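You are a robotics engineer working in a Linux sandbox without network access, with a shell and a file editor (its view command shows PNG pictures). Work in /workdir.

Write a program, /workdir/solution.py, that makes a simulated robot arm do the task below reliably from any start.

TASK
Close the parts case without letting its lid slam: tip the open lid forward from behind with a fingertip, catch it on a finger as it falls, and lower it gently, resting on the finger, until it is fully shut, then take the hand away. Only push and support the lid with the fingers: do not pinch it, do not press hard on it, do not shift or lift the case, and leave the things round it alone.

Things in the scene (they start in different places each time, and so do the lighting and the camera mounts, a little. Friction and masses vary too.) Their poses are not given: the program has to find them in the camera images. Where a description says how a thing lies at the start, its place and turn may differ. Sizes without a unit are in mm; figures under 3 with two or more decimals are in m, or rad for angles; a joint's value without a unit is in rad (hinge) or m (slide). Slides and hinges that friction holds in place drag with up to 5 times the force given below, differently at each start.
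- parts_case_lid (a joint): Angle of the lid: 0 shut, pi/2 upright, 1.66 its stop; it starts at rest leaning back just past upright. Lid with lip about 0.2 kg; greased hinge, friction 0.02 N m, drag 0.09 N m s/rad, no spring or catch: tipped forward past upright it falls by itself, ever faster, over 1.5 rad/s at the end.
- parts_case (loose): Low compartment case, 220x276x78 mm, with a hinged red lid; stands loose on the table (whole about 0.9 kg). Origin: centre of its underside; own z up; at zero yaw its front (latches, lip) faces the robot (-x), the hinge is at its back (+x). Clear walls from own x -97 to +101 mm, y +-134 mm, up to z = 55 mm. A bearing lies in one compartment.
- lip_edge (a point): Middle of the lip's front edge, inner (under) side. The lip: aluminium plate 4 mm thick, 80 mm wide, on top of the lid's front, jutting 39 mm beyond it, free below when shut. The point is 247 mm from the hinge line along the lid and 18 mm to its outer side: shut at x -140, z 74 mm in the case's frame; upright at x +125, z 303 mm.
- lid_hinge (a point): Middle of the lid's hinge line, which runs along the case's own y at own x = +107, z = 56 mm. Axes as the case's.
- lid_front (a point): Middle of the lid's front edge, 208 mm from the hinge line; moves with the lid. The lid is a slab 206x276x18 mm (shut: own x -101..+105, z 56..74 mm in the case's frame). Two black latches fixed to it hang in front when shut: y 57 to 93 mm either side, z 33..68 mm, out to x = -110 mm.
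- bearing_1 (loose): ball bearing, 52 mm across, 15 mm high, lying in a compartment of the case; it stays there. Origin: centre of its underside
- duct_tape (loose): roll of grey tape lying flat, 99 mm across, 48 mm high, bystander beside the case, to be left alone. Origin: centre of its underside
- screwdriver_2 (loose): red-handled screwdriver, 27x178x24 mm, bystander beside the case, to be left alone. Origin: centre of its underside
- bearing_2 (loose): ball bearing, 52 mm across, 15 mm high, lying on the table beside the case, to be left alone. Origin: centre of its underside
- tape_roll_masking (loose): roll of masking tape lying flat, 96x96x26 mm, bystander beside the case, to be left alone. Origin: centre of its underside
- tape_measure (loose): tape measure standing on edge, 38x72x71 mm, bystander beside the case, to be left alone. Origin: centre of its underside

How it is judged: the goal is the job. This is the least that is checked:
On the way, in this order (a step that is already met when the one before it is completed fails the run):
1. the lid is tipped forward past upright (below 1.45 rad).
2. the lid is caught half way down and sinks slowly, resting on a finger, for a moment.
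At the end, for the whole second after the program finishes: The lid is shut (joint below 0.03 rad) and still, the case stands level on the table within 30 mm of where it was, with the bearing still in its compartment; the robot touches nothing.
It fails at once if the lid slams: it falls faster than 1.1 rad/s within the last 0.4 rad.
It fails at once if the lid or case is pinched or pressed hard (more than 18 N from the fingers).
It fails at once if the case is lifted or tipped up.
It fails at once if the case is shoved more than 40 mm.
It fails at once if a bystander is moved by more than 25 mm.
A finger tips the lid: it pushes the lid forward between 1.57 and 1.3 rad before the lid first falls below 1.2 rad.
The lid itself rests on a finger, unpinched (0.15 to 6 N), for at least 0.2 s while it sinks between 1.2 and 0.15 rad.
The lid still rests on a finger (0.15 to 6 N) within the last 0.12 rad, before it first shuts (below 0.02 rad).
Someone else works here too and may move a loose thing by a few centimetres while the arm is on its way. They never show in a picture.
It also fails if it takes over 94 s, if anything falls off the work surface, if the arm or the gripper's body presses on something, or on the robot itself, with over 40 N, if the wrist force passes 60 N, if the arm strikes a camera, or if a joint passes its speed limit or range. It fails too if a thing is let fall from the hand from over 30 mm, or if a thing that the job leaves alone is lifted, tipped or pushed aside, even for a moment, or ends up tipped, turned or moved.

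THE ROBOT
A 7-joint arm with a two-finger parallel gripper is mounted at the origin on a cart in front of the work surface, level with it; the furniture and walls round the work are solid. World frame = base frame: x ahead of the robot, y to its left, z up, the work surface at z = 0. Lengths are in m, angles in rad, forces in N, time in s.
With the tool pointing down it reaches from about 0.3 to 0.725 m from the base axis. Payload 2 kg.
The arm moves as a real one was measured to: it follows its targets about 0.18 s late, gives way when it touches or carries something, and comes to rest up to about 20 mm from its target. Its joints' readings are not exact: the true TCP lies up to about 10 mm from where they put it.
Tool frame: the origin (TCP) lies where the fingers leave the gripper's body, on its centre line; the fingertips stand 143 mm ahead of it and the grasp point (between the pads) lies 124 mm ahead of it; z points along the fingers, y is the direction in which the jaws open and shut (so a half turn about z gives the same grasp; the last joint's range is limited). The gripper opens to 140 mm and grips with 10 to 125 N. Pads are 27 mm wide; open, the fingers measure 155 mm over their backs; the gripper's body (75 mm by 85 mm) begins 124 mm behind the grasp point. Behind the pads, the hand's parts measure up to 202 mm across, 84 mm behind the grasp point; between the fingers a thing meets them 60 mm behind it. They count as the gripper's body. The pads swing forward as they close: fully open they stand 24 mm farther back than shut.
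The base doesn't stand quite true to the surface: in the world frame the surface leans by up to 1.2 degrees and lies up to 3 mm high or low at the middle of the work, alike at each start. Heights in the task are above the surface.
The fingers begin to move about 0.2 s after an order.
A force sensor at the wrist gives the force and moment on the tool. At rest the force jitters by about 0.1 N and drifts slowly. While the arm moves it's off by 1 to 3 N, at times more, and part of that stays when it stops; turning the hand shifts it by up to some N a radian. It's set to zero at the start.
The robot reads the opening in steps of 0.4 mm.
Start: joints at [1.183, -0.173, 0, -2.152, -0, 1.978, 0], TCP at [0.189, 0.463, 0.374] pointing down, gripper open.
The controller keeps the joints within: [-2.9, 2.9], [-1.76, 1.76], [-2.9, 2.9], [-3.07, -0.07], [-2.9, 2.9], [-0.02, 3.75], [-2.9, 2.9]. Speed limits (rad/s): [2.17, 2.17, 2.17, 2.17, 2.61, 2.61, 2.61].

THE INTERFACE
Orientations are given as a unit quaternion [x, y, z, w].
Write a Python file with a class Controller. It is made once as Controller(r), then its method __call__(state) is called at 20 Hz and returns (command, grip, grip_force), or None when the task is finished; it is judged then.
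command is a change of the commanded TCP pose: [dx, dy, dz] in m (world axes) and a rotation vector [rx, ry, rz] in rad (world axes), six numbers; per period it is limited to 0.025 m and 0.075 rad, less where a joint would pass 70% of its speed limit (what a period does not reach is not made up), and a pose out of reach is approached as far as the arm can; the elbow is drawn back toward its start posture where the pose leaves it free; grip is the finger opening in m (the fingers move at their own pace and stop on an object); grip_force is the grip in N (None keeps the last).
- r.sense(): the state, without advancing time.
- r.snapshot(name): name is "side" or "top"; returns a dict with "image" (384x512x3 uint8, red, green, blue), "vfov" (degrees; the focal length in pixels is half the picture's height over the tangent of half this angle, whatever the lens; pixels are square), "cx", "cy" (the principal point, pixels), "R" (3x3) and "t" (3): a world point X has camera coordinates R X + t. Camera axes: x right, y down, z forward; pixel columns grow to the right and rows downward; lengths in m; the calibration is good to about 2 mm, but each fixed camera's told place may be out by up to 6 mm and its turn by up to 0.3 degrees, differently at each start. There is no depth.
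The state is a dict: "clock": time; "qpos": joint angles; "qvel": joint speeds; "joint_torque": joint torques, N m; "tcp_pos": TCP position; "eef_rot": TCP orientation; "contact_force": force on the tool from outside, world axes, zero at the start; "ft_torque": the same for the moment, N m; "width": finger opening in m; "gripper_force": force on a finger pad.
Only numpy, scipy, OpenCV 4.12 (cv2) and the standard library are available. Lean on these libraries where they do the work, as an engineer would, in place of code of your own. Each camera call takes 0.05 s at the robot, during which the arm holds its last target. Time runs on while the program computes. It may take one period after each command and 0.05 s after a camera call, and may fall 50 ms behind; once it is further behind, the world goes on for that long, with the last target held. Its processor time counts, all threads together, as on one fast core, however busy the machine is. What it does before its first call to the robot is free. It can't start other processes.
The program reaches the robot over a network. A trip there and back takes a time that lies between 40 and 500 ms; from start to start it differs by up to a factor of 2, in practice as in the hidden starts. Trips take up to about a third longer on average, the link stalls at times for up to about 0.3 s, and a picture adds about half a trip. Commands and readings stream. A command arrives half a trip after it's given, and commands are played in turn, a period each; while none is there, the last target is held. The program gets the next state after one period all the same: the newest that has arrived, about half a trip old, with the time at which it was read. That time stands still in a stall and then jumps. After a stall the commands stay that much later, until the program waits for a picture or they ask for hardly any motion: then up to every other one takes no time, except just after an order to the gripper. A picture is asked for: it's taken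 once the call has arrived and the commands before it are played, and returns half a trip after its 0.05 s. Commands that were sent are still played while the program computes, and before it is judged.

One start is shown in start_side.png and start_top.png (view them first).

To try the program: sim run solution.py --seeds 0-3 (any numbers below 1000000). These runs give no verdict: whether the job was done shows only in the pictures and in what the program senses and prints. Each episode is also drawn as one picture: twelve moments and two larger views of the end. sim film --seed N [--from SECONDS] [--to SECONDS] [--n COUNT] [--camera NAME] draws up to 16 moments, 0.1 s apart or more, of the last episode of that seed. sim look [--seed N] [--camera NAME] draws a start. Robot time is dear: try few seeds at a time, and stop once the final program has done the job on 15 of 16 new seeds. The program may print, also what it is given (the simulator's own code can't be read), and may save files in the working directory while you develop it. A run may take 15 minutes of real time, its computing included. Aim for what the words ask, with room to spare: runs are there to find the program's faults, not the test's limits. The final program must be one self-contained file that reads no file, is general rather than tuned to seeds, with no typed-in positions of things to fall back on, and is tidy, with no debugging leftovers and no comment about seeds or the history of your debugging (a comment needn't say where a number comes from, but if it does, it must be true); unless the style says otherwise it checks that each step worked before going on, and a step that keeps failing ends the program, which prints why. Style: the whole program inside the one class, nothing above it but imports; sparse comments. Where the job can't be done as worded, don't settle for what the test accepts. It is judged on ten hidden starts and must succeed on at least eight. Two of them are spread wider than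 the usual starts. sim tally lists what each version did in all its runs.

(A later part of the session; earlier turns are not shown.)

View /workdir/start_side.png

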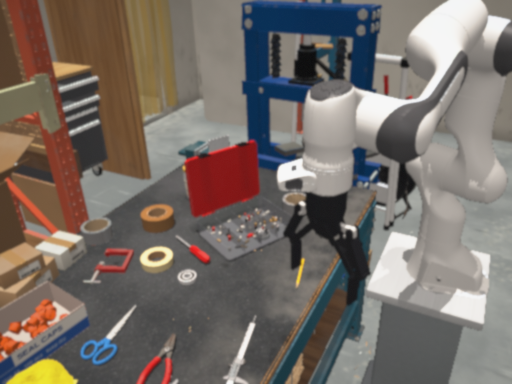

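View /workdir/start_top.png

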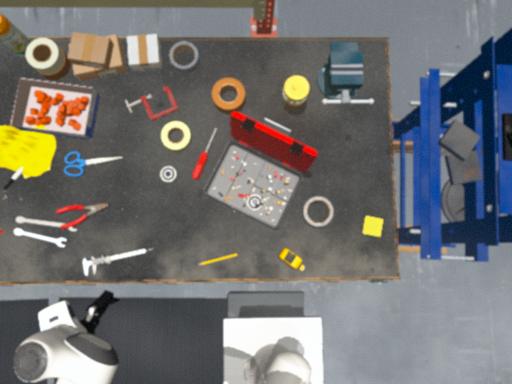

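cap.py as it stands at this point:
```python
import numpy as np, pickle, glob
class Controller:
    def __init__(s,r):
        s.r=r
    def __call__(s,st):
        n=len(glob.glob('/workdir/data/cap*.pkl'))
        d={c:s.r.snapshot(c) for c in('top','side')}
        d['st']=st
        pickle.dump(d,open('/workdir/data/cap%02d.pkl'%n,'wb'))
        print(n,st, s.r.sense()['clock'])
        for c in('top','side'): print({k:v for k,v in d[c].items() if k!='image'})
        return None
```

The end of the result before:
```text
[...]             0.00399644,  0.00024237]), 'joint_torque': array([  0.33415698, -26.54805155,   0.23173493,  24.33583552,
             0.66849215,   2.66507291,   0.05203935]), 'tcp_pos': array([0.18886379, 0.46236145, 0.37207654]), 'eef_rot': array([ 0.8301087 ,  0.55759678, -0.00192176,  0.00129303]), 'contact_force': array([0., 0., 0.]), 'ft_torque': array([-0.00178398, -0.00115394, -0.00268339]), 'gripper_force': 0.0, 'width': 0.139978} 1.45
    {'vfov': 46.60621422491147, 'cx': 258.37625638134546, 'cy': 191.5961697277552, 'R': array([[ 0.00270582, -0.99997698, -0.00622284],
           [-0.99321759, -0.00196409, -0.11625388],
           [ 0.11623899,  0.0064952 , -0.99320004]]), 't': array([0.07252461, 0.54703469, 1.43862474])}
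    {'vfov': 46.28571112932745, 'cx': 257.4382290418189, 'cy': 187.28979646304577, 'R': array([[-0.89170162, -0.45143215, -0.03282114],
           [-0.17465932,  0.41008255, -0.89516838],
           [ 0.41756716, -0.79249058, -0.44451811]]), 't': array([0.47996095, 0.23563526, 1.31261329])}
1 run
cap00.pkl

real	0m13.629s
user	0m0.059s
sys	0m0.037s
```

```bash
cd /workdir; time sim run cap.py --seeds 1-11 | grep -E "^seed|clock"; ls data pics; cat > mont.py <<'E'
import pickle,glob,cv2,numpy as np
fs=sorted(glob.glob('data/cap*.pkl'))
for c,(x0,x1,y0,y1) in (('top',(130,390,50,290)),('side',(110,370,90,330))):
    ims=[cv2.resize(pickle.load(open(f,'rb'))[c]['image'][y0:y1,x0:x1,::-1],None,fx=1.8,fy=1.8,interpolation=cv2.INTER_CUBIC) for f in fs]
    cv2.imwrite(f'm_{c}.png',np.vstack([np.hstack(ims[i:i+4]) for i in range(0,12,4)]))
for f in fs:
    d=pickle.load(open(f,'rb'))
    print([(-d[c]['R'].T@d[c]['t']).round(3) for c in('top','side')])
E
python mont.py
```

View /workdir/m_top.png

View /workdir/m_side.png

```text
seed 1: ran (2.8 s)
    1 {'clock': 0.0, 'qpos': array([ 1.18299856e+00, -1.71032045e-01, -6.33853743e-07, -2.15388348e+00,
seed 2: ran (2.46 s)
    1 {'clock': 0.0, 'qpos': array([ 1.18301937e+00, -1.71031516e-01,  9.30749470e-06, -2.15386953e+00,
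seed 3: ran (2.47 s)
    1 {'clock': 0.0, 'qpos': array([ 1.18300438e+00, -1.71034298e-01, -6.13091373e-06, -2.15387129e+00,
seed 4: ran (2.64 s)
    1 {'clock': 0.0, 'qpos': array([ 1.18300221e+00, -1.71031395e-01,  4.94268775e-06, -2.15385890e+00,
seed 5: ran (2.58 s)
    2 {'clock': 0.0, 'qpos': array([ 1.18300554e+00, -1.71047784e-01,  9.23521077e-07, -2.15389486e+00,
seed 6: ran (2.93 s)
    2 {'clock': 0.0, 'qpos': array([ 1.18298172e+00, -1.71050323e-01,  3.65221525e-07, -2.15387792e+00,
seed 7: ran (2.8 s)
    2 {'clock': 0.0, 'qpos': array([ 1.18298738e+00, -1.71030867e-01, -2.92820702e-06, -2.15390080e+00,
seed 8: ran (2.41 s)
    2 {'clock': 0.0, 'qpos': array([ 1.18299954e+00, -1.71041498e-01, -2.71858081e-05, -2.15386083e+00,
seed 9: ran (2.45 s)
    3 {'clock': 0.0, 'qpos': array([ 1.18301814e+00, -1.71053845e-01,  2.49623972e-05, -2.15384195e+00,
seed 10: ran (2.74 s)
    3 {'clock': 0.0, 'qpos': array([ 1.18299836e+00, -1.71015961e-01,  7.15386613e-07, -2.15386011e+00,
seed 11: ran (2.73 s)
    3 {'clock': 0.0, 'qpos': array([ 1.18301725e+00, -1.71037286e-01, -2.10433060e-05, -2.15391038e+00,
data:
cap00.pkl
cap01.pkl
cap02.pkl
cap03.pkl

pics:
look_1.png
look_2.png
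look_3.png
look_4.png
look_5.png
look_6.png

real	0m45.805s
user	0m0.059s
sys	0m0.023s
Traceback (most recent call last):
  File "/workdir/mont.py", line 5, in <module>
    cv2.imwrite(f'm_{c}.png',np.vstack([np.hstack(ims[i:i+4]) for i in range(0,12,4)]))
                                        ~~~~~~~~~^^^^^^^^^^^^
ValueError: need at least one array to concatenate
```

```text
The path /workdir/m_top.png does not exist. Please provide a valid path.
```

```text
The path /workdir/m_side.png does not exist. Please provide a valid path.
```

```bash
cd /workdir; rm data/*; cat > cap.py <<'E'
import numpy as np, pickle
class Controller:
    def __init__(s,r):
        s.r=r
    def __call__(s,st):
        d={c:s.r.snapshot(c) for c in('top','side')}
        k='%05d'%(int(abs(d['top']['t'][0])*1e7)%100000)
        pickle.dump(d,open('/workdir/data/tmp%s.pkl'%k,'wb'))
        print('KEY',k)
        return None
E
sim run cap.py --seeds 0-11 > o.txt; awk '/^seed/{s=$2+0} /KEY/{printf "mv data/tmp%s.pkl data/cap%02d.pkl\n",$2,s}' o.txt | sh; ls data; python mont.py
```

View /workdir/m_top.png

View /workdir/m_side.png

```text
cap00.pkl
cap01.pkl
cap02.pkl
cap03.pkl
cap04.pkl
cap05.pkl
cap06.pkl
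cap07.pkl
cap08.pkl
cap09.pkl
cap10.pkl
cap11.pkl
[array([0.376, 0.064, 1.493]), array([-0.079,  1.16 ,  0.81 ])]
[array([0.376, 0.054, 1.488]), array([-0.062,  1.165,  0.834])]
[array([0.362, 0.046, 1.517]), array([-0.057,  1.16 ,  0.829])]
[array([0.377, 0.045, 1.512]), array([-0.08 ,  1.158,  0.825])]
[array([0.378, 0.052, 1.485]), array([-0.073,  1.166,  0.834])]
[array([0.352, 0.052, 1.514]), array([-0.051,  1.155,  0.82 ])]
[array([0.36 , 0.033, 1.515]), array([-0.077,  1.155,  0.834])]
[array([0.377, 0.063, 1.485]), array([-0.077,  1.141,  0.804])]
[array([0.351, 0.058, 1.506]), array([-0.051,  1.168,  0.828])]
[array([0.35 , 0.047, 1.512]), array([-0.06 ,  1.14 ,  0.817])]
[array([0.364, 0.048, 1.518]), array([-0.064,  1.181,  0.81 ])]
[array([0.353, 0.051, 1.486]), array([-0.074,  1.158,  0.815])]
```

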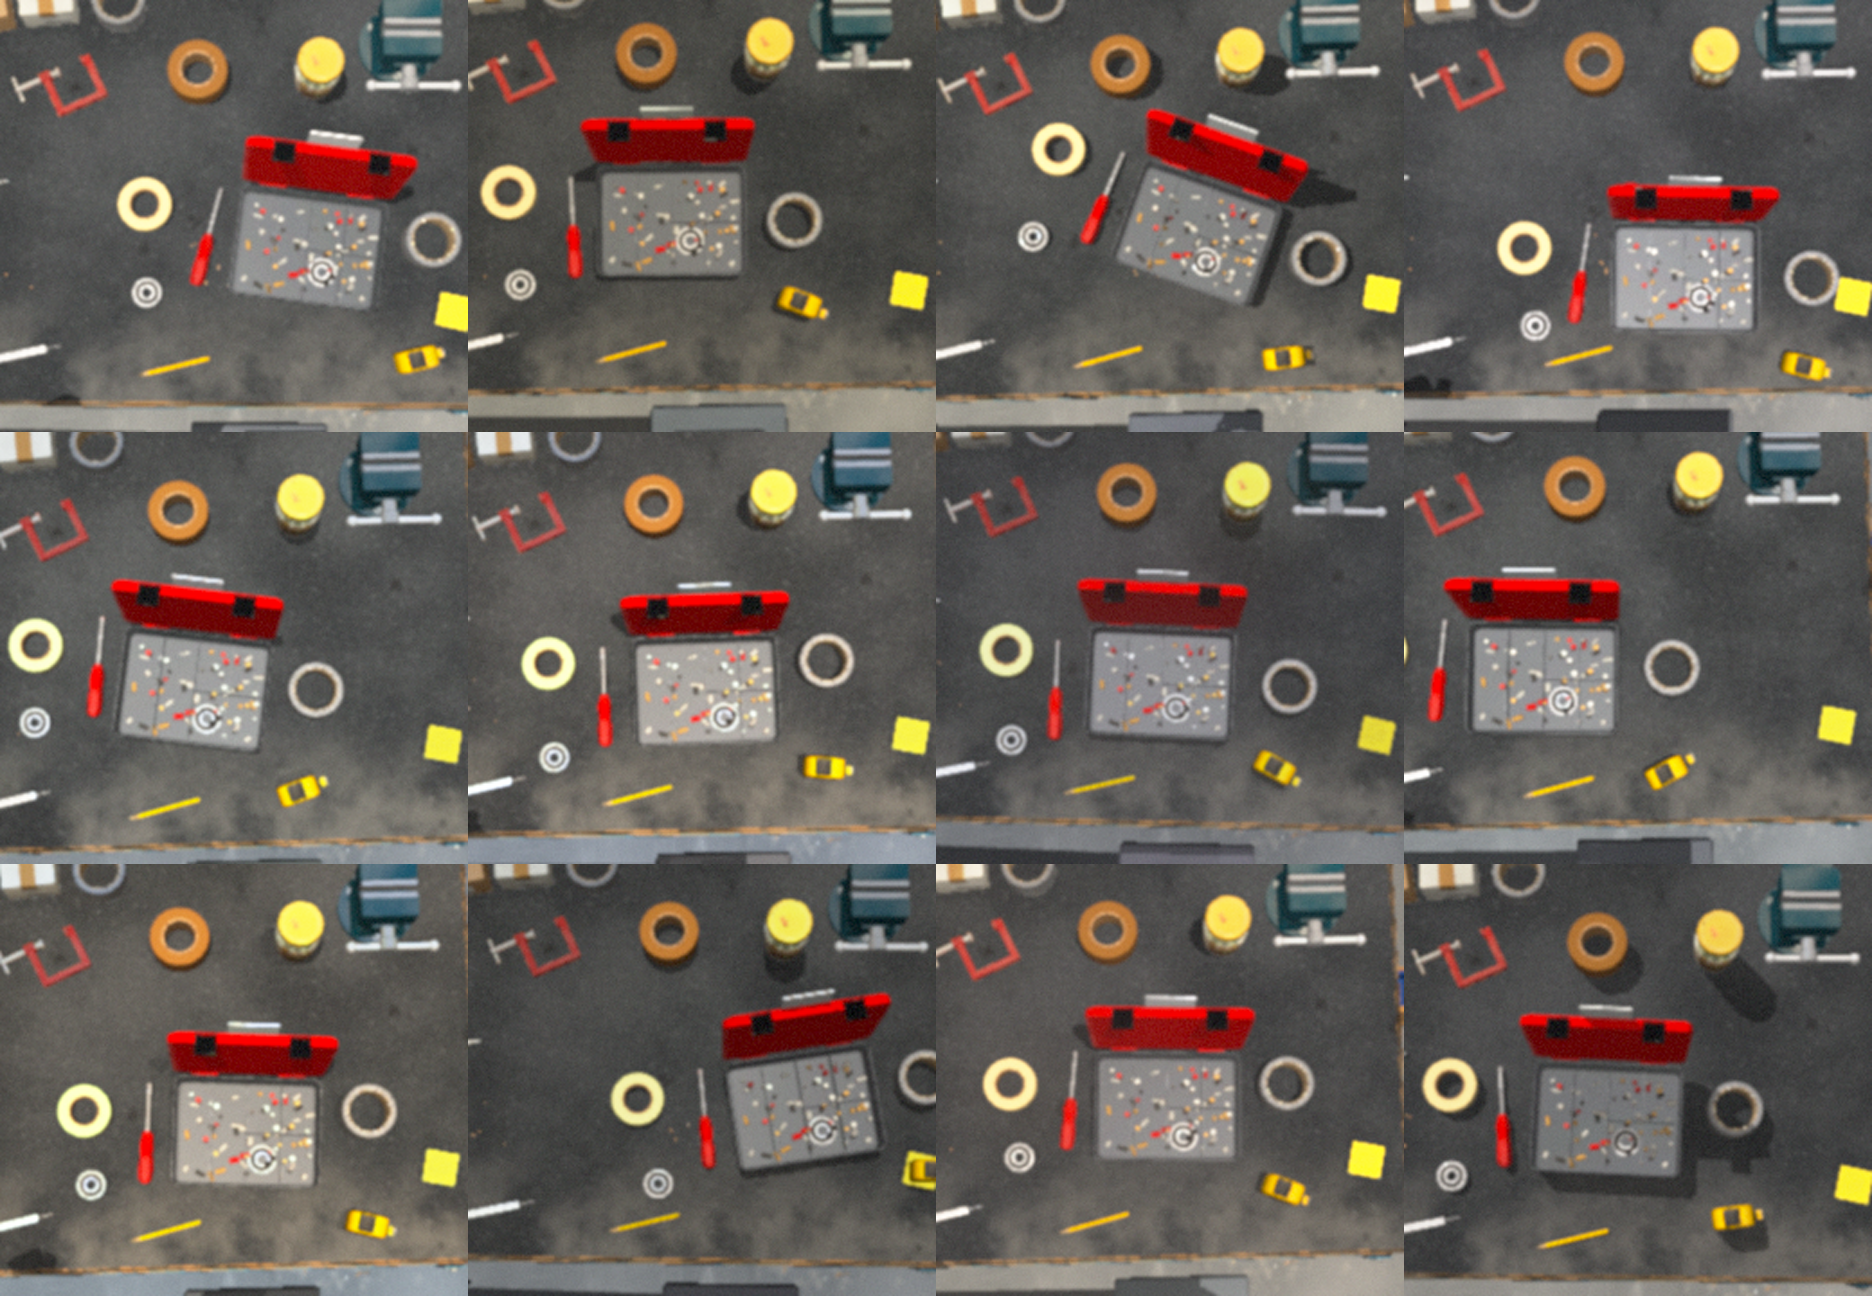

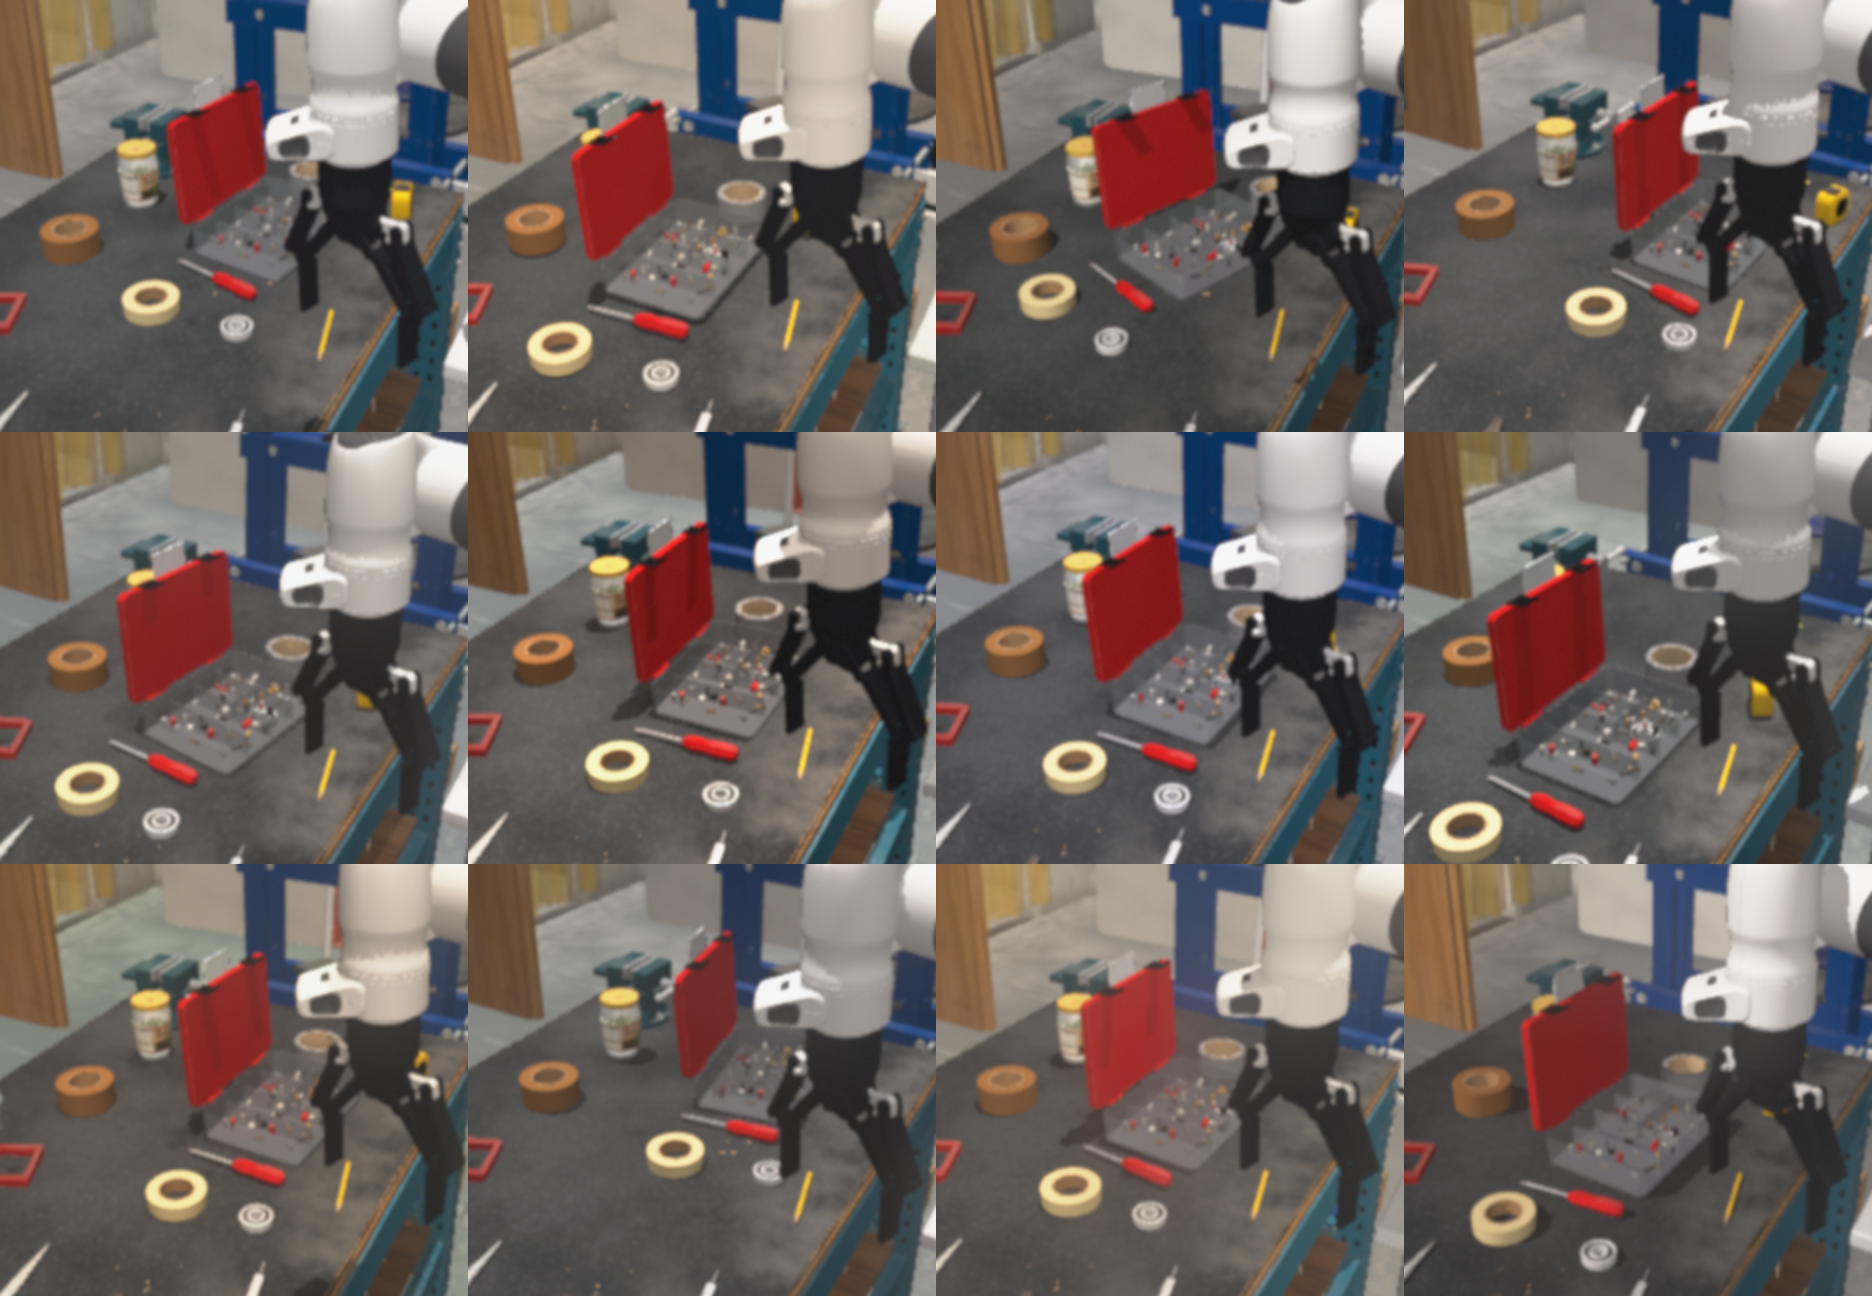

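```bash
cd /workdir; cat > fit0.py <<'E'
import pickle,glob,cv2,numpy as np,time
from scipy.optimize import least_squares
from scipy.ndimage import map_coordinates
from scipy.spatial.transform import Rotation as Rot
def proj(c,X):
    f=192/np.tan(np.radians(c['vfov'])/2); P=X@c['R'].T+c['t']
    return P[:,:2]/P[:,2:]*f+[c['cx'],c['cy']]
def lidpts(p,sny):
    x,y,yaw,th=p[:4]; s,n,w=np.asarray(sny).T
    L=np.c_[.107-s*np.cos(th)+n*np.sin(th),w,.056+s*np.sin(th)+n*np.cos(th)]
    return Rot.from_euler('z',yaw).apply(L)+[x,y,0]
BOX=np.array([(s,n,w) for s in(.002,.208) for n in (0,.018) for w in(-.138,.138)])
def red(im):
    i=im.astype(np.float32); return i[...,0]-np.maximum(i[...,1],i[...,2])
if __name__=='__main__':
  d=pickle.load(open('data/cap02.pkl','rb'))
  a=cv2.resize(d['top']['image'][100:230,215:350,::-1],None,fx=7,fy=7,interpolation=cv2.INTER_NEAREST)
  b=cv2.resize(d['side']['image'][125:255,170:305,::-1],None,fx=7,fy=7,interpolation=cv2.INTER_NEAREST)
  cv2.imwrite('o.png',np.hstack([a,b]))
  print(d['top']['image'][112:145,270]); print(d['side']['image'][180,190:205])
E
python fit0.py
```

View /workdir/o.png

```text
[[ 79  78  75]
 [ 76  78  74]
 [ 77  75  68]
 [ 93  71  71]
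 [130  60  63]
 [133  33  34]
 [ 95  21  26]
 [ 46  20  20]
 [ 21  22  22]
 [ 19  22  14]
 [ 26  20  22]
 [ 25  22  29]
 [ 33  13  14]
 [ 44  24  24]
 [ 56  31  31]
 [ 67  31  28]
 [ 76  22  24]
 [ 98   9  17]
 [121   0   3]
 [131   0   0]
 [134   0  11]
 [136   6   5]
 [128   0   0]
 [132   3   2]
 [135  10   7]
 [135  10   2]
 [128   0   0]
 [133   5   0]
 [135   5  18]
 [133   7   8]
 [133   9   7]
 [125  23  25]
 [105  59  58]]
[[209 205 195]
 [214 210 199]
 [212 208 196]
 [203 199 186]
 [197 193 180]
 [198 194 181]
 [194 188 176]
 [180 166 154]
 [165 123 113]
 [163  74  69]
 [161  42  40]
 [152  36  35]
 [147  33  32]
 [146  27  28]
 [145  24  25]]
```

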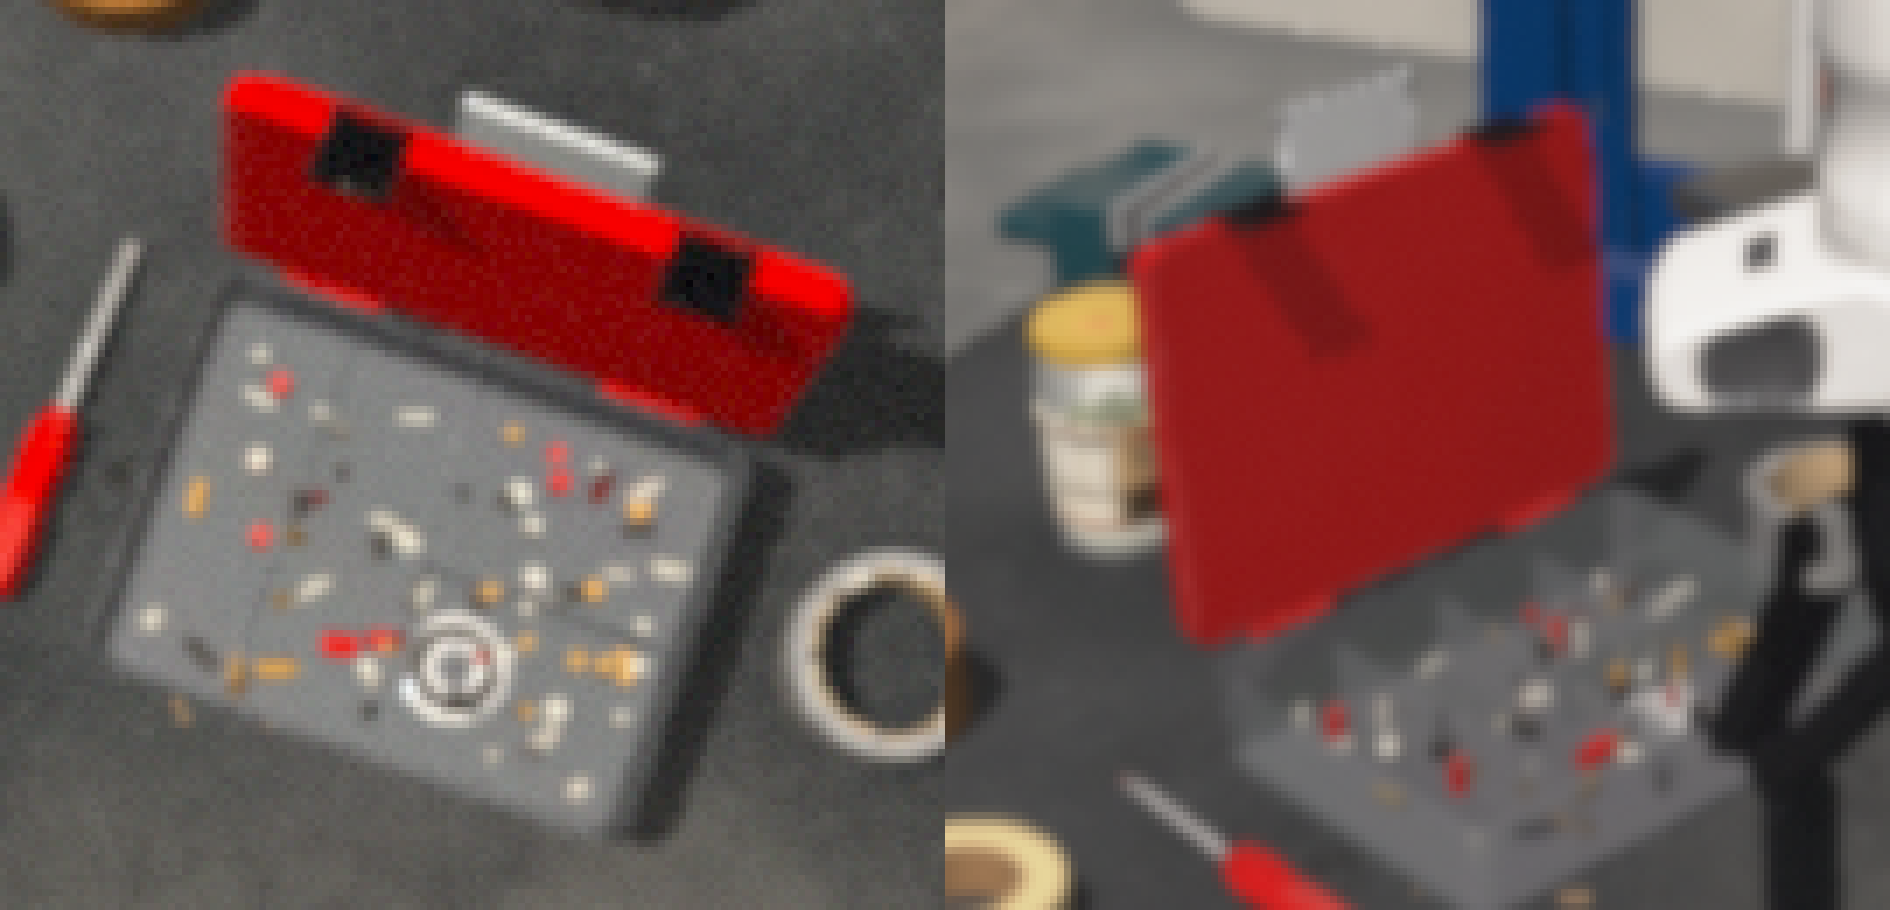

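```bash
cd /workdir; cat > fit1.py <<'E'
from fit0 import *
def lidpts(p,sny):
    s,n,w=np.asarray(sny).T; th=p[6]
    L=np.c_[.107-s*np.cos(th)+n*np.sin(th),w,.056+s*np.sin(th)+n*np.cos(th)]
    return Rot.from_euler('zyx',p[3:6]).apply(L)+p[:3]
def edges(c,rd,p,sh,reach):
    uv=proj(c,lidpts(p,BOX))+sh
    h=cv2.convexHull(uv.astype(np.float32),returnPoints=False).ravel()
    P=[];N=[]
    for i,j in zip(h,np.roll(h,-1)):
        if np.linalg.norm(BOX[i]-BOX[j])<.1: continue
        e=uv[j]-uv[i]; l=np.linalg.norm(e); n=np.array([e[1],-e[0]])/l
        if n@(uv[i]-uv.mean(0))<0:n=-n
        q=BOX[i]+np.linspace(.08,.92,max(3,int(l/2)))[:,None]*(BOX[j]-BOX[i])
        aw=abs(q[:,2]); q=q[~((aw>.05)&(aw<.115))]
        P.append(q);N.append(np.tile(n,(len(q),1)))
    P=np.vstack(P);N=np.vstack(N)
    u=proj(c,lidpts(p,P))+sh
    t=np.arange(-reach-2,reach+2.01,.5)
    S=u[:,None]+t[None,:,None]*N[:,None]
    v=map_coordinates(rd,[S[...,1],S[...,0]],order=1,mode='nearest')
    inn,mid,out=v[:,:-8],v[:,4:-4],v[:,8:]
    g=inn-out
    k=np.argmax(g-2*np.maximum(out,0),1); r=np.arange(len(k))
    ok=(g[r,k]>40)&(out[r,k]<.5*inn[r,k])
    w=np.stack([v[r,k+i] for i in range(9)],1)
    fr=np.clip((w-w[:,-1:])/np.maximum(w[:,:1]-w[:,-1:],1),0,1)
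    off=t[k]+.5*(fr.sum(1)-.5)
    return P[ok],N[ok],(u+off[:,None]*N)[ok],len(ok)
def guess(c):
    i=c['image'].astype(float)
    m=((red(c['image'])>45)&(i[...,1]-i[...,2]<25)).astype(np.uint8)
    n,lab,st,ce=cv2.connectedComponentsWithStats(m)
    f=192/np.tan(np.radians(c['vfov'])/2); C=-c['R'].T@c['t']
    best=None
    for k in np.argsort(-st[1:,4])[:6]+1:
        v,u=np.nonzero(lab==k)
        d=np.c_[(u-c['cx'])/f,(v-c['cy'])/f,np.ones(len(u))]@c['R']
        X=(C+d*((.18-C[2])/d[:,2:]))[:,:2]
        ev,V=np.linalg.eigh(np.cov(X.T)); L=np.sqrt(12*ev[1])
        if abs(L-.276)<.07 and np.linalg.norm(X.mean(0))<.9:
            a=V[:,0]*np.sign(V[0,0]); return np.r_[X.mean(0)-.12*a,0,np.arctan2(a[1],a[0]),0,0,1.63]
def fit(cs,p):
    rds=[red(c['image']) for c in cs]
    x=np.r_[p,np.zeros(4)]; x0=x.copy(); sg=np.array([.1,.1,.003,.5,.01,.01,.04,1.3,1.3,1.3,1.3])
    for reach in(12,6,3,2):
        E=[edges(c,rd,x,x[7+2*i:9+2*i],reach) for i,(c,rd) in enumerate(zip(cs,rds))]
        def er(x): return np.concatenate([((proj(c,lidpts(x,P))+x[7+2*i:9+2*i]-U)*N).sum(1) for i,(c,(P,N,U,_)) in enumerate(zip(cs,E))])
        def res(x):
            e=er(x);s=reach/4
            return np.r_[np.sign(e)*s*np.sqrt(np.log1p((e/s)**2)),(x-x0)/sg]
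        x=least_squares(res,x,x_scale=sg,max_nfev=15).x
    return x,er(x),E
if __name__=='__main__':
  np.set_printoptions(precision=3,suppress=True,linewidth=170)
  ims=[]
  for f in sorted(glob.glob('data/cap*')):
    d=pickle.load(open(f,'rb'));cs=[d['top'],d['side']]
    t=time.time();p=guess(cs[0]);x,e,E=fit(cs,p)
    print(p[[0,1,3]],x,'%.2f %.2f'%(np.median(e),np.median(abs(e))),[(len(q[0]),q[3]) for q in E],'%.2f'%(time.time()-t))
    for i,c in enumerate(cs):
        im=cv2.resize(c['image'][...,::-1],None,fx=4,fy=4,interpolation=cv2.INTER_CUBIC)
        pts=np.r_[BOX,[(.247,.02,-.04),(.247,.02,.04)]]
        uv=(proj(c,lidpts(x,pts))+x[7+2*i:9+2*i]+.5)*4-.5
        for u in uv: cv2.circle(im,tuple(np.round(u).astype(int)),2,(0,255,0),-1)
        for u in (E[i][2]+.5)*4-.5: cv2.circle(im,tuple(np.round(u).astype(int)),1,(255,255,0),-1)
        m=uv.mean(0).astype(int); ims.append(im[m[1]-200:m[1]+220,m[0]-230:m[0]+230])
  cv2.imwrite('o.png',np.vstack([np.hstack(ims[i:i+4]) for i in (0,4,16)]))
E
python fit1.py
cat > kin.py <<'E'
import numpy as np
from scipy.spatial.transform import Rotation as Rot
A=[0,0,0,.0825,-.0825,0,.088];D=[.333,0,.316,0,.384,0,0];AL=np.array([0,-1,1,1,-1,1,1])*np.pi/2
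def fk(q,all=False):
    T=np.eye(4);Ts=[]
    for a,d,al,t in zip(A,D,AL,q):
        c,s,ca,sa=np.cos(t),np.sin(t),np.cos(al),np.sin(al)
        T=T@np.array([[c,-s,0,a],[s*ca,c*ca,-sa,-d*sa],[s*sa,c*sa,ca,d*ca],[0,0,0,1]]);Ts.append(T)
    return Ts if all else T
if __name__=='__main__':
    T=fk([1.18298311,-.171046211,0,-2.15386809,0,1.97818935,0]);print(T,T[:3,:3].T@(np.array([0.18886379, 0.46236145, 0.37207654])-T[:3,3]),Rot.from_matrix(T[:3,:3]).as_quat())
E
python kin.py
```

View /workdir/o.png

```text
[ 0.557 -0.071 -0.108] [ 0.557 -0.07  -0.003 -0.106  0.003  0.004  1.624 -0.071 -0.547  0.478  2.117] 0.09 0.18 [(62, 62), (77, 77)] 0.28
[ 0.57   0.106 -0.021] [ 0.573  0.096 -0.     0.009 -0.002  0.002  1.603 -1.212  0.009  0.218 -0.814] 0.13 0.23 [(61, 61), (85, 86)] 0.38
[ 0.568  0.006 -0.383] [ 0.571  0.003 -0.003 -0.349 -0.001  0.013  1.625 -0.252  0.624 -0.669  1.147] 0.14 0.21 [(60, 60), (85, 85)] 0.26
[ 0.478 -0.031 -0.024] [ 0.481 -0.033 -0.    -0.019 -0.002  0.002  1.6   -0.471  0.371 -0.168 -0.626] 0.09 0.15 [(55, 55), (66, 80)] 0.32
[ 0.548  0.122 -0.17 ] [ 0.55   0.112 -0.003 -0.122  0.002  0.004  1.615 -0.15   0.993 -1.224  0.675] 0.12 0.22 [(60, 60), (88, 89)] 0.35
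[0.526 0.045 0.016] [ 0.531  0.041 -0.001  0.038 -0.001  0.005  1.595 -0.525  0.309 -0.233 -0.035] 0.12 0.18 [(57, 57), (81, 81)] 0.30
[ 0.532  0.065 -0.028] [ 0.532  0.062 -0.001 -0.012  0.001  0.005  1.623 -0.672  0.349 -0.12  -0.387] 0.08 0.16 [(59, 59), (84, 84)] 0.32
[ 0.536  0.205 -0.048] [ 0.54   0.195 -0.001 -0.008 -0.     0.002  1.602 -0.619  0.543 -0.658  0.067] 0.16 0.18 [(60, 60), (85, 90)] 0.26
[ 0.513  0.021 -0.054] [ 0.514  0.015  0.    -0.042 -0.002  0.005  1.61  -1.242 -0.165  0.619 -1.014] 0.10 0.16 [(58, 58), (81, 81)] 0.22
[ 0.563 -0.12   0.198] [ 0.562 -0.114 -0.004  0.176  0.003 -0.002  1.608  0.737 -0.417 -0.078  2.478] 0.14 0.24 [(59, 59), (73, 74)] 0.35
[ 0.548  0.038 -0.038] [ 0.552  0.036 -0.002 -0.021  0.002  0.004  1.609 -0.133  0.259 -0.422  0.843] 0.11 0.17 [(57, 57), (80, 81)] 0.25
[ 0.546  0.117 -0.05 ] [ 0.557  0.115 -0.    -0.025 -0.002  0.001  1.592  0.046  2.449 -2.573 -1.351] 0.13 0.19 [(59, 59), (84, 85)] 0.33
[[ 3.78160874e-01  9.25738237e-01 -1.75185375e-03  1.89237443e-01]
 [ 9.25728304e-01 -3.78164932e-01 -4.28849389e-03  4.63248498e-01]
 [-4.63251243e-03  1.20676924e-16 -9.99989270e-01  5.79840314e-01]
 [ 0.00000000e+00  0.00000000e+00  0.00000000e+00  1.00000000e+00]] [ 1.78312660e-09 -1.04542887e-05  2.07766003e-01] [ 0.83010769  0.5575983  -0.00192275  0.00129155]
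```

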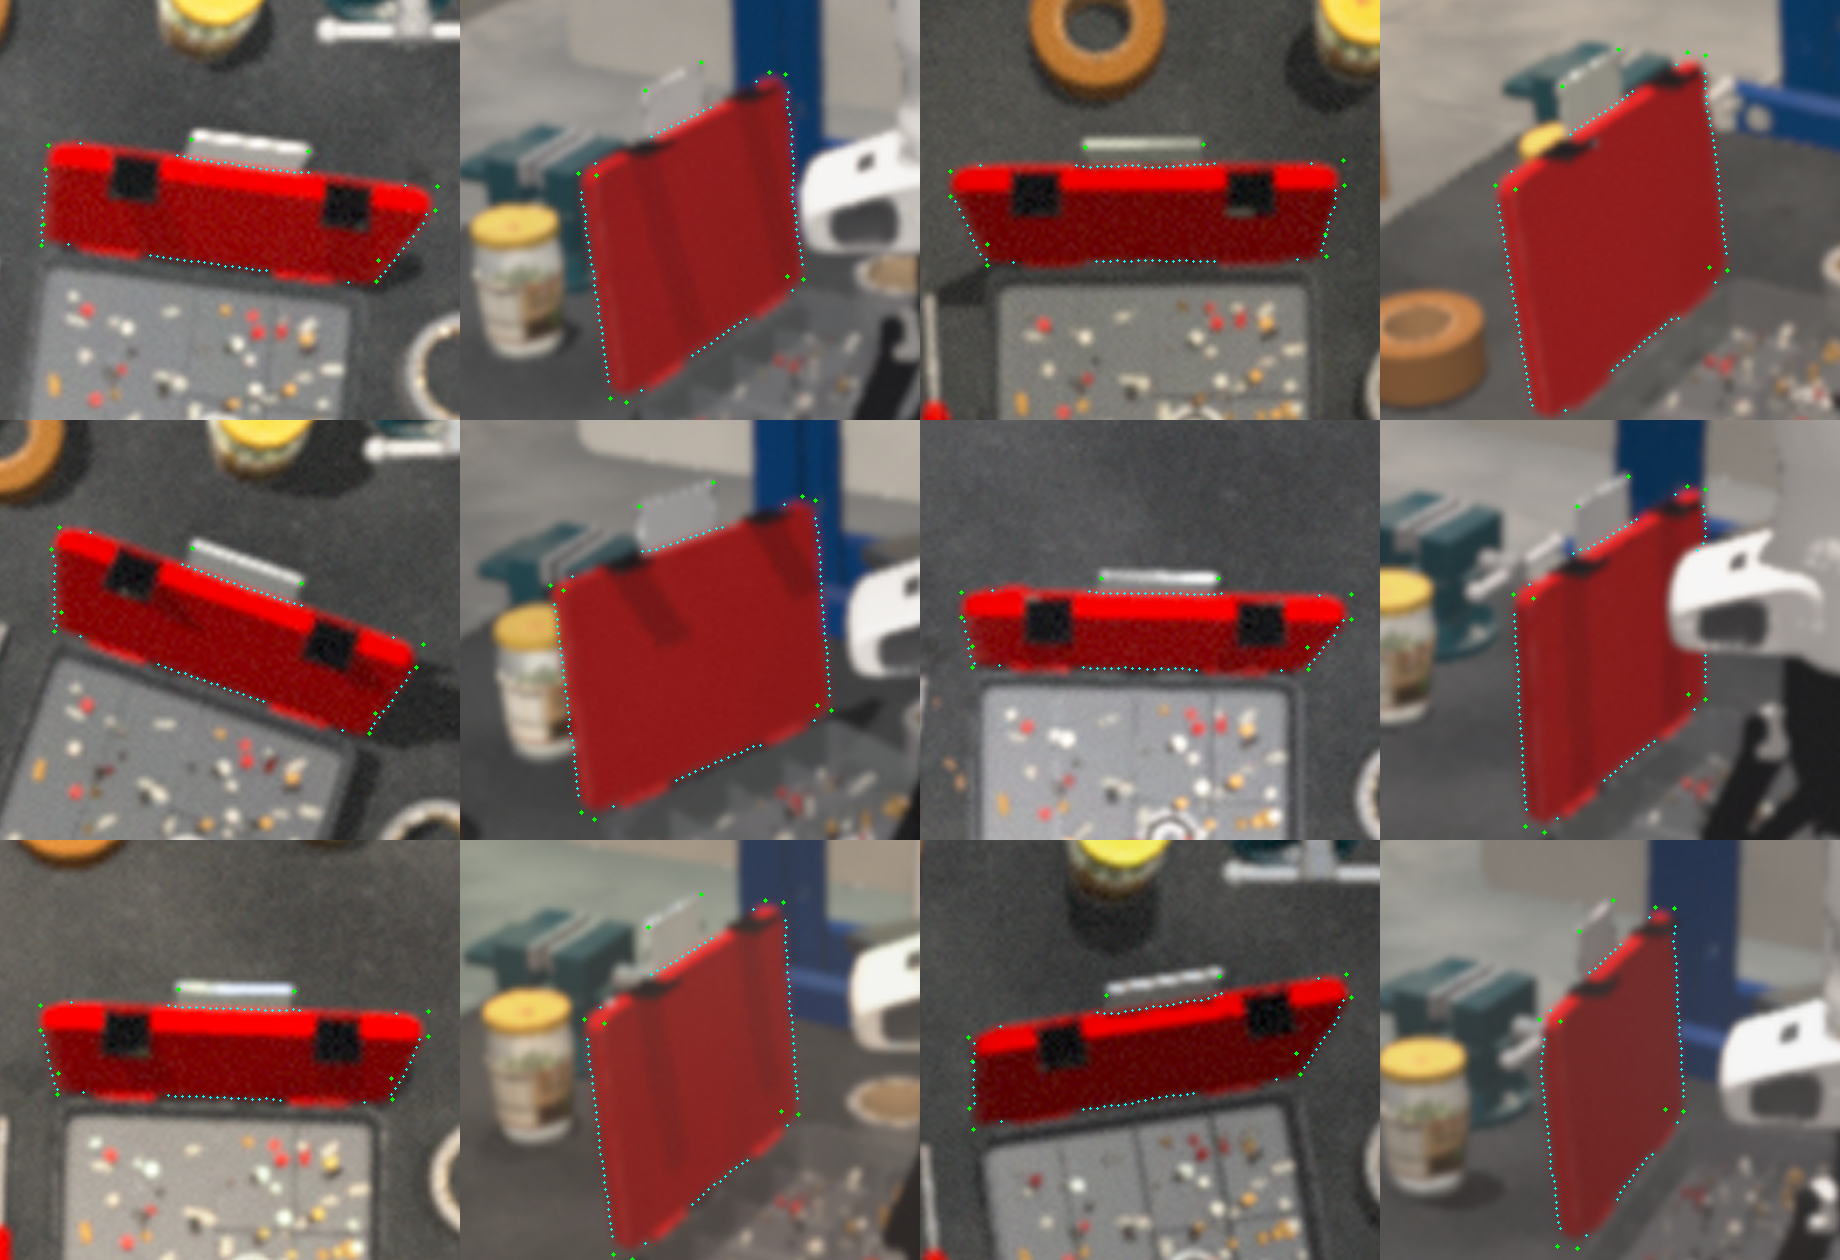

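```bash
cd /workdir; cat > ik.py <<'E'
from kin import *
Q0=np.array([1.183,-.173,0,-2.152,0,1.978,0]);LO=np.array([-2.9,-1.76,-2.9,-3.07,-2.9,-.02,-2.9]);HI=np.array([2.9,1.76,2.9,-.07,2.9,3.75,2.9])
def step(q,p,R,n=3):
    for _ in range(n):
        Ts=fk(q,True);T=Ts[-1];x=T[:3,3]+.2078*T[:3,2]
        Z=np.array([t[:3,2] for t in Ts]);O=np.array([t[:3,3] for t in Ts])
        J=np.vstack([np.cross(Z,x-O).T,Z.T])
        e=np.r_[p-x,Rot.from_matrix(R@T[:3,:3].T).as_rotvec()]
        Ji=J.T@np.linalg.inv(J@J.T+1e-4*np.eye(6))
        q=np.clip(q+Ji@e+.1*(np.eye(7)-np.linalg.pinv(J)@J)@(Q0-q),LO,HI)
    return q,np.linalg.norm(e[:3])
def pose(c,th,phi,psi,sg,g=.11,d=.03,out=0):
    Rc=Rot.from_euler('z',c[2]).as_matrix()
    u=np.array([np.sin(phi),0,-np.cos(phi)]);n=np.array([np.cos(phi),0,np.sin(phi)])
    z=u*np.cos(psi)-np.array([0,1,0])*np.sin(psi);y=sg*n
    lip=np.array([.107-.247*np.cos(th)+.018*np.sin(th)-out,0,.056+.247*np.sin(th)+.018*np.cos(th)])
    p=lip+z*((d-.0135*abs(np.sin(psi)))/np.cos(psi)-.13)+n*g/2
    return Rc@p+[c[0],c[1],0],Rc@np.c_[np.cross(y,z),y,z]
def run(c,pe,psi,sg,p0=15,psi0=None):
    pe,psi,p0=np.radians([pe,psi,p0]);psi0=psi if psi0 is None else np.radians(psi0)
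    T=fk(Q0);x=T[:3,3]+.2078*T[:3,2];R0=T[:3,:3];q=Q0
    p,R=pose(c,1.3,p0,psi0,sg);p=p+[0,0,.07];rv=Rot.from_matrix(R@R0.T).as_rotvec()
    for s in np.linspace(0,1,20): q,e=step(q,x+s*(p-x),Rot.from_rotvec(s*rv).as_matrix()@R0)
    Q=[];E=[]
    for th in np.linspace(1.3,-.05,20):
        q,e=step(q,*pose(c,th,np.interp(th,[0,.8],[pe,p0]),np.interp(th,[0,.8],[psi,psi0]),sg));Q.append(q);E.append(e)
    q,e=step(q,*pose(c,th,pe,psi,sg,out=.025),n=6);Q.append(q);E.append(e)
    return np.array(Q),max(E)
if __name__=='__main__':
  np.set_printoptions(precision=2,suppress=True,linewidth=170)
  for c in [(.45,0,0),(.48,-.03,0),(.48,.1,-.4),(.48,.2,0),(.48,-.12,.3),(.54,.05,0),(.54,.2,0),(.54,0,-.5),(.62,.1,0),(.6,-.15,.3)]:
    print(c)
    for pe in (40,):
      for psi in(-50,-40,-25,0,25,40):
        Q,e=run(c,pe,psi,1); print('  ',pe,psi,'e%.3f'%e,Q[0],Q[-1],'marg %.2f'%np.minimum(Q-LO,HI-Q)[:,:6].min())
E
python ik.py
```

```text
(0.45, 0, 0)
   40 -50 e0.000 [ 1.42 -1.16 -1.42 -2.05 -0.3   2.04 -1.58] [ 0.48 -1.25 -1.89 -2.94 -0.61  2.41 -2.4 ] marg 0.13
   40 -40 e0.014 [ 1.37 -0.99 -1.37 -2.09 -0.3   2.08 -1.55] [ 0.36 -1.13 -1.8  -3.07 -0.69  2.59 -2.33] marg 0.00
   40 -25 e0.169 [ 1.25 -0.69 -1.25 -2.14 -0.26  2.15 -1.51] [-0.08 -1.09 -1.66 -3.07 -1.01  2.65 -2.13] marg 0.00
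   40 0 e0.267 [ 0.89 -0.33 -0.81 -2.18 -0.32  2.19 -1.34] [-0.73 -1.76 -0.02 -3.07  0.65  1.7  -1.99] marg 0.00
   40 25 e0.116 [ 0.76 -0.17 -0.51 -2.11 -0.64  2.01 -0.99] [ 0.59 -0.78 -0.26 -3.07 -1.52  2.32  0.18] marg 0.00
   40 40 e0.000 [ 0.77 -0.04 -0.42 -2.05 -0.79  1.85 -0.83] [ 0.82 -0.3  -0.14 -3.02 -1.28  2.09  0.43] marg 0.05
(0.48, -0.03, 0)
   40 -50 e0.000 [ 1.51 -1.21 -1.45 -1.89 -0.35  1.96 -1.59] [ 0.59 -1.33 -1.88 -2.81 -0.63  2.38 -2.34] marg 0.26
   40 -40 e0.000 [ 1.47 -1.03 -1.43 -1.94 -0.35  2.01 -1.56] [ 0.5  -1.2  -1.82 -2.96 -0.72  2.57 -2.26] marg 0.11
   40 -25 e0.048 [ 1.39 -0.71 -1.38 -2.01 -0.3   2.1  -1.54] [ 0.41 -0.96 -1.73 -3.07 -1.    2.92 -1.97] marg 0.00
   40 0 e0.026 [ 0.88 -0.21 -0.88 -2.09 -0.19  2.21 -1.49] [ 0.44 -0.78 -1.26 -3.07 -2.34  2.86 -0.17] marg 0.00
   40 25 e0.057 [ 0.72 -0.09 -0.55 -2.05 -0.6   2.07 -1.08] [ 0.53 -0.61 -0.43 -3.07 -1.79  2.39  0.26] marg 0.00
   40 40 e0.000 [ 0.73  0.02 -0.46 -1.99 -0.78  1.91 -0.89] [ 0.74 -0.28 -0.25 -3.   -1.45  2.14  0.41] marg 0.07
(0.48, 0.1, -0.4)
   40 -50 e0.079 [ 1.26 -0.93 -1.32 -2.41 -0.22  2.62 -1.29] [ 1.68 -0.96 -2.24 -3.07 -0.42  3.75 -2.08] marg 0.00
   40 -40 e0.101 [ 1.19 -0.72 -1.2  -2.38 -0.16  2.57 -1.22] [ 0.42  0.24 -0.43 -3.07 -0.49  3.75 -0.97] marg 0.00
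   40 -25 e0.125 [ 1.02 -0.44 -0.95 -2.29 -0.1   2.45 -1.13] [ 0.48 -0.01  0.24 -3.07  0.44  3.75 -1.03] marg 0.00
   40 0 e0.000 [ 0.77 -0.15 -0.59 -2.07 -0.27  2.15 -0.87] [ 0.78 -0.32 -0.15 -2.93 -1.41  2.5   0.7 ] marg 0.14
   40 25 e0.000 [ 0.73  0.15 -0.43 -1.74 -0.44  1.75 -0.7 ] [ 1.01  0.01 -0.15 -2.58 -0.89  2.06  0.5 ] marg 0.49
   40 40 e0.000 [ 0.74  0.37 -0.4  -1.52 -0.51  1.51 -0.67] [ 1.11  0.25 -0.23 -2.33 -0.7   1.84  0.41] marg 0.74
(0.48, 0.2, 0)
   40 -50 e0.007 [ 1.72 -0.92 -1.46 -2.16 -0.12  2.43 -1.5 ] [ 1.54 -0.94 -2.18 -3.07 -0.89  3.5  -1.86] marg 0.00
   40 -40 e0.062 [ 1.65 -0.58 -1.41 -2.15  0.11  2.42 -1.57] [ 1.71 -0.68 -2.   -3.07 -0.51  3.75 -1.85] marg 0.00
   40 -25 e0.055 [ 1.05 -0.12 -0.83 -2.09  0.39  2.31 -1.65] [ 0.71  0.02 -0.44 -3.07 -0.32  3.75 -1.14] marg 0.00
   40 0 e0.000 [ 0.83 -0.02 -0.46 -1.96 -0.13  2.18 -1.15] [ 0.87 -0.35 -0.29 -2.95 -1.79  2.68  0.66] marg 0.12
   40 25 e0.000 [ 0.84  0.19 -0.31 -1.7  -0.47  1.84 -0.85] [ 1.03 -0.09 -0.07 -2.71 -1.12  2.21  0.44] marg 0.36
   40 40 e0.000 [ 0.89  0.37 -0.3  -1.52 -0.59  1.61 -0.77] [ 1.16  0.15 -0.12 -2.48 -0.92  1.95  0.39] marg 0.59
(0.48, -0.12, 0.3)
   40 -50 e0.000 [ 1.77 -1.37 -1.41 -1.4  -0.49  1.44 -1.77] [ 0.85 -1.57 -1.75 -2.21 -0.61  1.75 -2.47] marg 0.16
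   40 -40 e0.000 [ 1.69 -1.23 -1.43 -1.54 -0.5   1.55 -1.77] [ 0.73 -1.45 -1.74 -2.39 -0.64  1.95 -2.46] marg 0.28
   40 -25 e0.000 [ 1.57 -0.99 -1.44 -1.74 -0.51  1.75 -1.76] [ 0.55 -1.29 -1.7  -2.65 -0.74  2.27 -2.41] marg 0.42
   40 0 e0.000 [ 1.17 -0.38 -1.23 -2.05 -0.31  2.15 -1.82] [ 0.37 -0.9  -1.68 -2.99 -1.19  2.93 -2.03] marg 0.08
   40 25 e0.000 [ 0.75 -0.27 -0.72 -2.21 -0.71  2.26 -1.4 ] [ 0.32 -0.75 -1.33 -3.02 -2.66  2.8  -0.24] marg 0.05
   40 40 e0.050 [ 0.68 -0.22 -0.55 -2.25 -0.99  2.19 -1.1 ] [ 0.24 -0.56 -0.79 -3.07 -2.59  2.46  0.23] marg 0.00
(0.54, 0.05, 0)
   40 -50 e0.000 [ 1.75 -1.17 -1.52 -1.79 -0.36  2.07 -1.52] [ 0.93 -1.35 -1.96 -2.82 -0.8   2.69 -2.09] marg 0.25
   40 -40 e0.000 [ 1.73 -0.98 -1.53 -1.83 -0.34  2.11 -1.48] [ 0.96 -1.13 -1.93 -2.93 -0.98  2.95 -1.87] marg 0.14
   40 -25 e0.013 [ 0.68  0.13 -0.82 -1.84  0.64  2.04 -2.03] [ 1.16 -0.53 -1.77 -3.07 -0.75  3.52 -1.69] marg 0.00
   40 0 e0.001 [ 0.66  0.07 -0.59 -1.87  0.02  2.19 -1.51] [ 0.92 -0.52 -1.07 -2.93 -2.28  2.76  0.38] marg 0.14
   40 25 e0.000 [ 0.69  0.17 -0.44 -1.76 -0.46  2.   -1.08] [ 0.75 -0.25 -0.33 -2.88 -1.58  2.39  0.39] marg 0.19
   40 40 e0.000 [ 0.73  0.3  -0.41 -1.65 -0.65  1.83 -0.93] [ 0.89 -0.02 -0.26 -2.72 -1.29  2.13  0.38] marg 0.35
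(0.54, 0.2, 0)
   40 -50 e0.000 [ 1.93 -0.93 -1.6  -1.93 -0.12  2.37 -1.52] [ 1.65 -0.99 -2.15 -2.89 -0.97  3.45 -1.67] marg 0.18
   40 -40 e0.000 [ 0.64  0.17 -0.63 -1.86  0.94  2.06 -2.07] [ 1.79 -0.73 -2.   -3.03 -0.48  3.71 -1.8 ] marg 0.04
   40 -25 e0.060 [ 0.68  0.12 -0.54 -1.86  0.57  2.2  -1.77] [ 0.81  0.12 -0.65 -3.07 -0.52  3.75 -1.03] marg 0.00
   40 0 e0.000 [ 0.69  0.17 -0.38 -1.74 -0.02  2.14 -1.25] [ 0.85 -0.18 -0.38 -2.78 -1.9   2.77  0.68] marg 0.29
   40 25 e0.000 [ 0.76  0.36 -0.31 -1.47 -0.41  1.81 -0.95] [ 1.    0.   -0.18 -2.6  -1.2   2.27  0.38] marg 0.47
   40 40 e0.000 [ 0.82  0.56 -0.33 -1.25 -0.54  1.59 -0.88] [ 1.13  0.22 -0.21 -2.38 -0.97  2.    0.32] marg 0.69
(0.54, 0, -0.5)
   40 -50 e0.012 [ 1.34 -0.98 -1.46 -2.17 -0.29  2.51 -1.31] [ 1.45 -0.9  -2.18 -3.07 -0.58  3.75 -1.91] marg 0.00
   40 -40 e0.040 [ 1.32 -0.76 -1.42 -2.15 -0.23  2.48 -1.25] [ 1.65 -0.67 -2.02 -3.07 -0.24  3.75 -1.78] marg 0.00
   40 -25 e0.036 [ 1.2  -0.3  -1.32 -2.09  0.06  2.4  -1.33] [ 0.55  0.06 -0.4  -3.07 -0.01  3.75 -1.07] marg 0.00
   40 0 e0.000 [ 0.62  0.04 -0.67 -1.89 -0.1   2.16 -1.07] [ 0.68 -0.25 -0.4  -2.85 -1.64  2.59  0.67] marg 0.22
   40 25 e0.000 [ 0.56  0.3  -0.5  -1.57 -0.37  1.78 -0.84] [ 0.88  0.03 -0.31 -2.56 -1.01  2.16  0.43] marg 0.51
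   40 40 e0.000 [ 0.56  0.52 -0.46 -1.33 -0.47  1.54 -0.8 ] [ 0.98  0.27 -0.37 -2.32 -0.78  1.93  0.33] marg 0.75
(0.62, 0.1, 0)
   40 -50 e0.000 [ 0.06  0.5  -0.31 -1.43  1.07  1.73 -2.2 ] [ 0.4   0.19 -0.63 -2.57  1.63  2.05 -2.9 ] marg 0.50
   40 -40 e0.000 [ 0.15  0.43 -0.34 -1.47  0.92  1.86 -2.11] [ 0.57  0.03 -0.68 -2.66  1.74  2.35 -2.9 ] marg 0.41
   40 -25 e0.001 [ 0.27  0.36 -0.35 -1.51  0.64  2.01 -1.91] [ 1.7  -0.52 -1.89 -2.9  -0.37  3.6  -1.72] marg 0.15
   40 0 e0.001 [ 0.43  0.35 -0.34 -1.49  0.09  2.08 -1.48] [ 0.65 -0.03 -0.52 -2.58 -2.39  3.    0.92] marg 0.43
   40 25 e0.000 [ 0.57  0.49 -0.34 -1.3  -0.35  1.87 -1.15] [ 0.82  0.01 -0.36 -2.6  -1.47  2.45  0.33] marg 0.47
   40 40 e0.001 [ 0.65  0.66 -0.38 -1.12 -0.51  1.69 -1.05] [ 0.96  0.2  -0.35 -2.43 -1.2   2.18  0.27] marg 0.64
(0.6, -0.15, 0.3)
   40 -50 e0.314 [ 2.24 -1.32 -1.5  -0.68 -0.53  1.21 -1.9 ] [ 2.67 -1.76 -2.9  -0.07 -2.9   3.08 -2.84] marg 0.00
   40 -40 e0.371 [ 2.46 -1.27 -1.53 -0.36 -0.72  1.15 -1.99] [ 2.9  -1.43 -2.9  -0.07 -2.9   3.75  2.9 ] marg 0.00
   40 -25 e0.008 [ 2.1  -1.16 -1.55 -1.04 -0.73  1.5  -1.81] [ 0.96 -1.4  -1.73 -2.33 -0.8   2.28 -2.26] marg 0.35
   40 0 e0.000 [ 0.21  0.32 -0.5  -1.55  0.32  2.04 -2.23] [ 0.98 -0.78 -1.85 -2.65 -1.12  3.07 -1.81] marg 0.42
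   40 25 e0.001 [ 0.49  0.18 -0.59 -1.82 -0.3   2.35 -1.72] [ 0.95 -0.74 -1.63 -2.69 -2.48  2.67 -0.27] marg 0.38
   40 40 e0.000 [ 0.56  0.19 -0.58 -1.88 -0.72  2.35 -1.33] [ 0.53 -0.07 -0.83 -2.72 -2.57  2.6   0.56] marg 0.33
```

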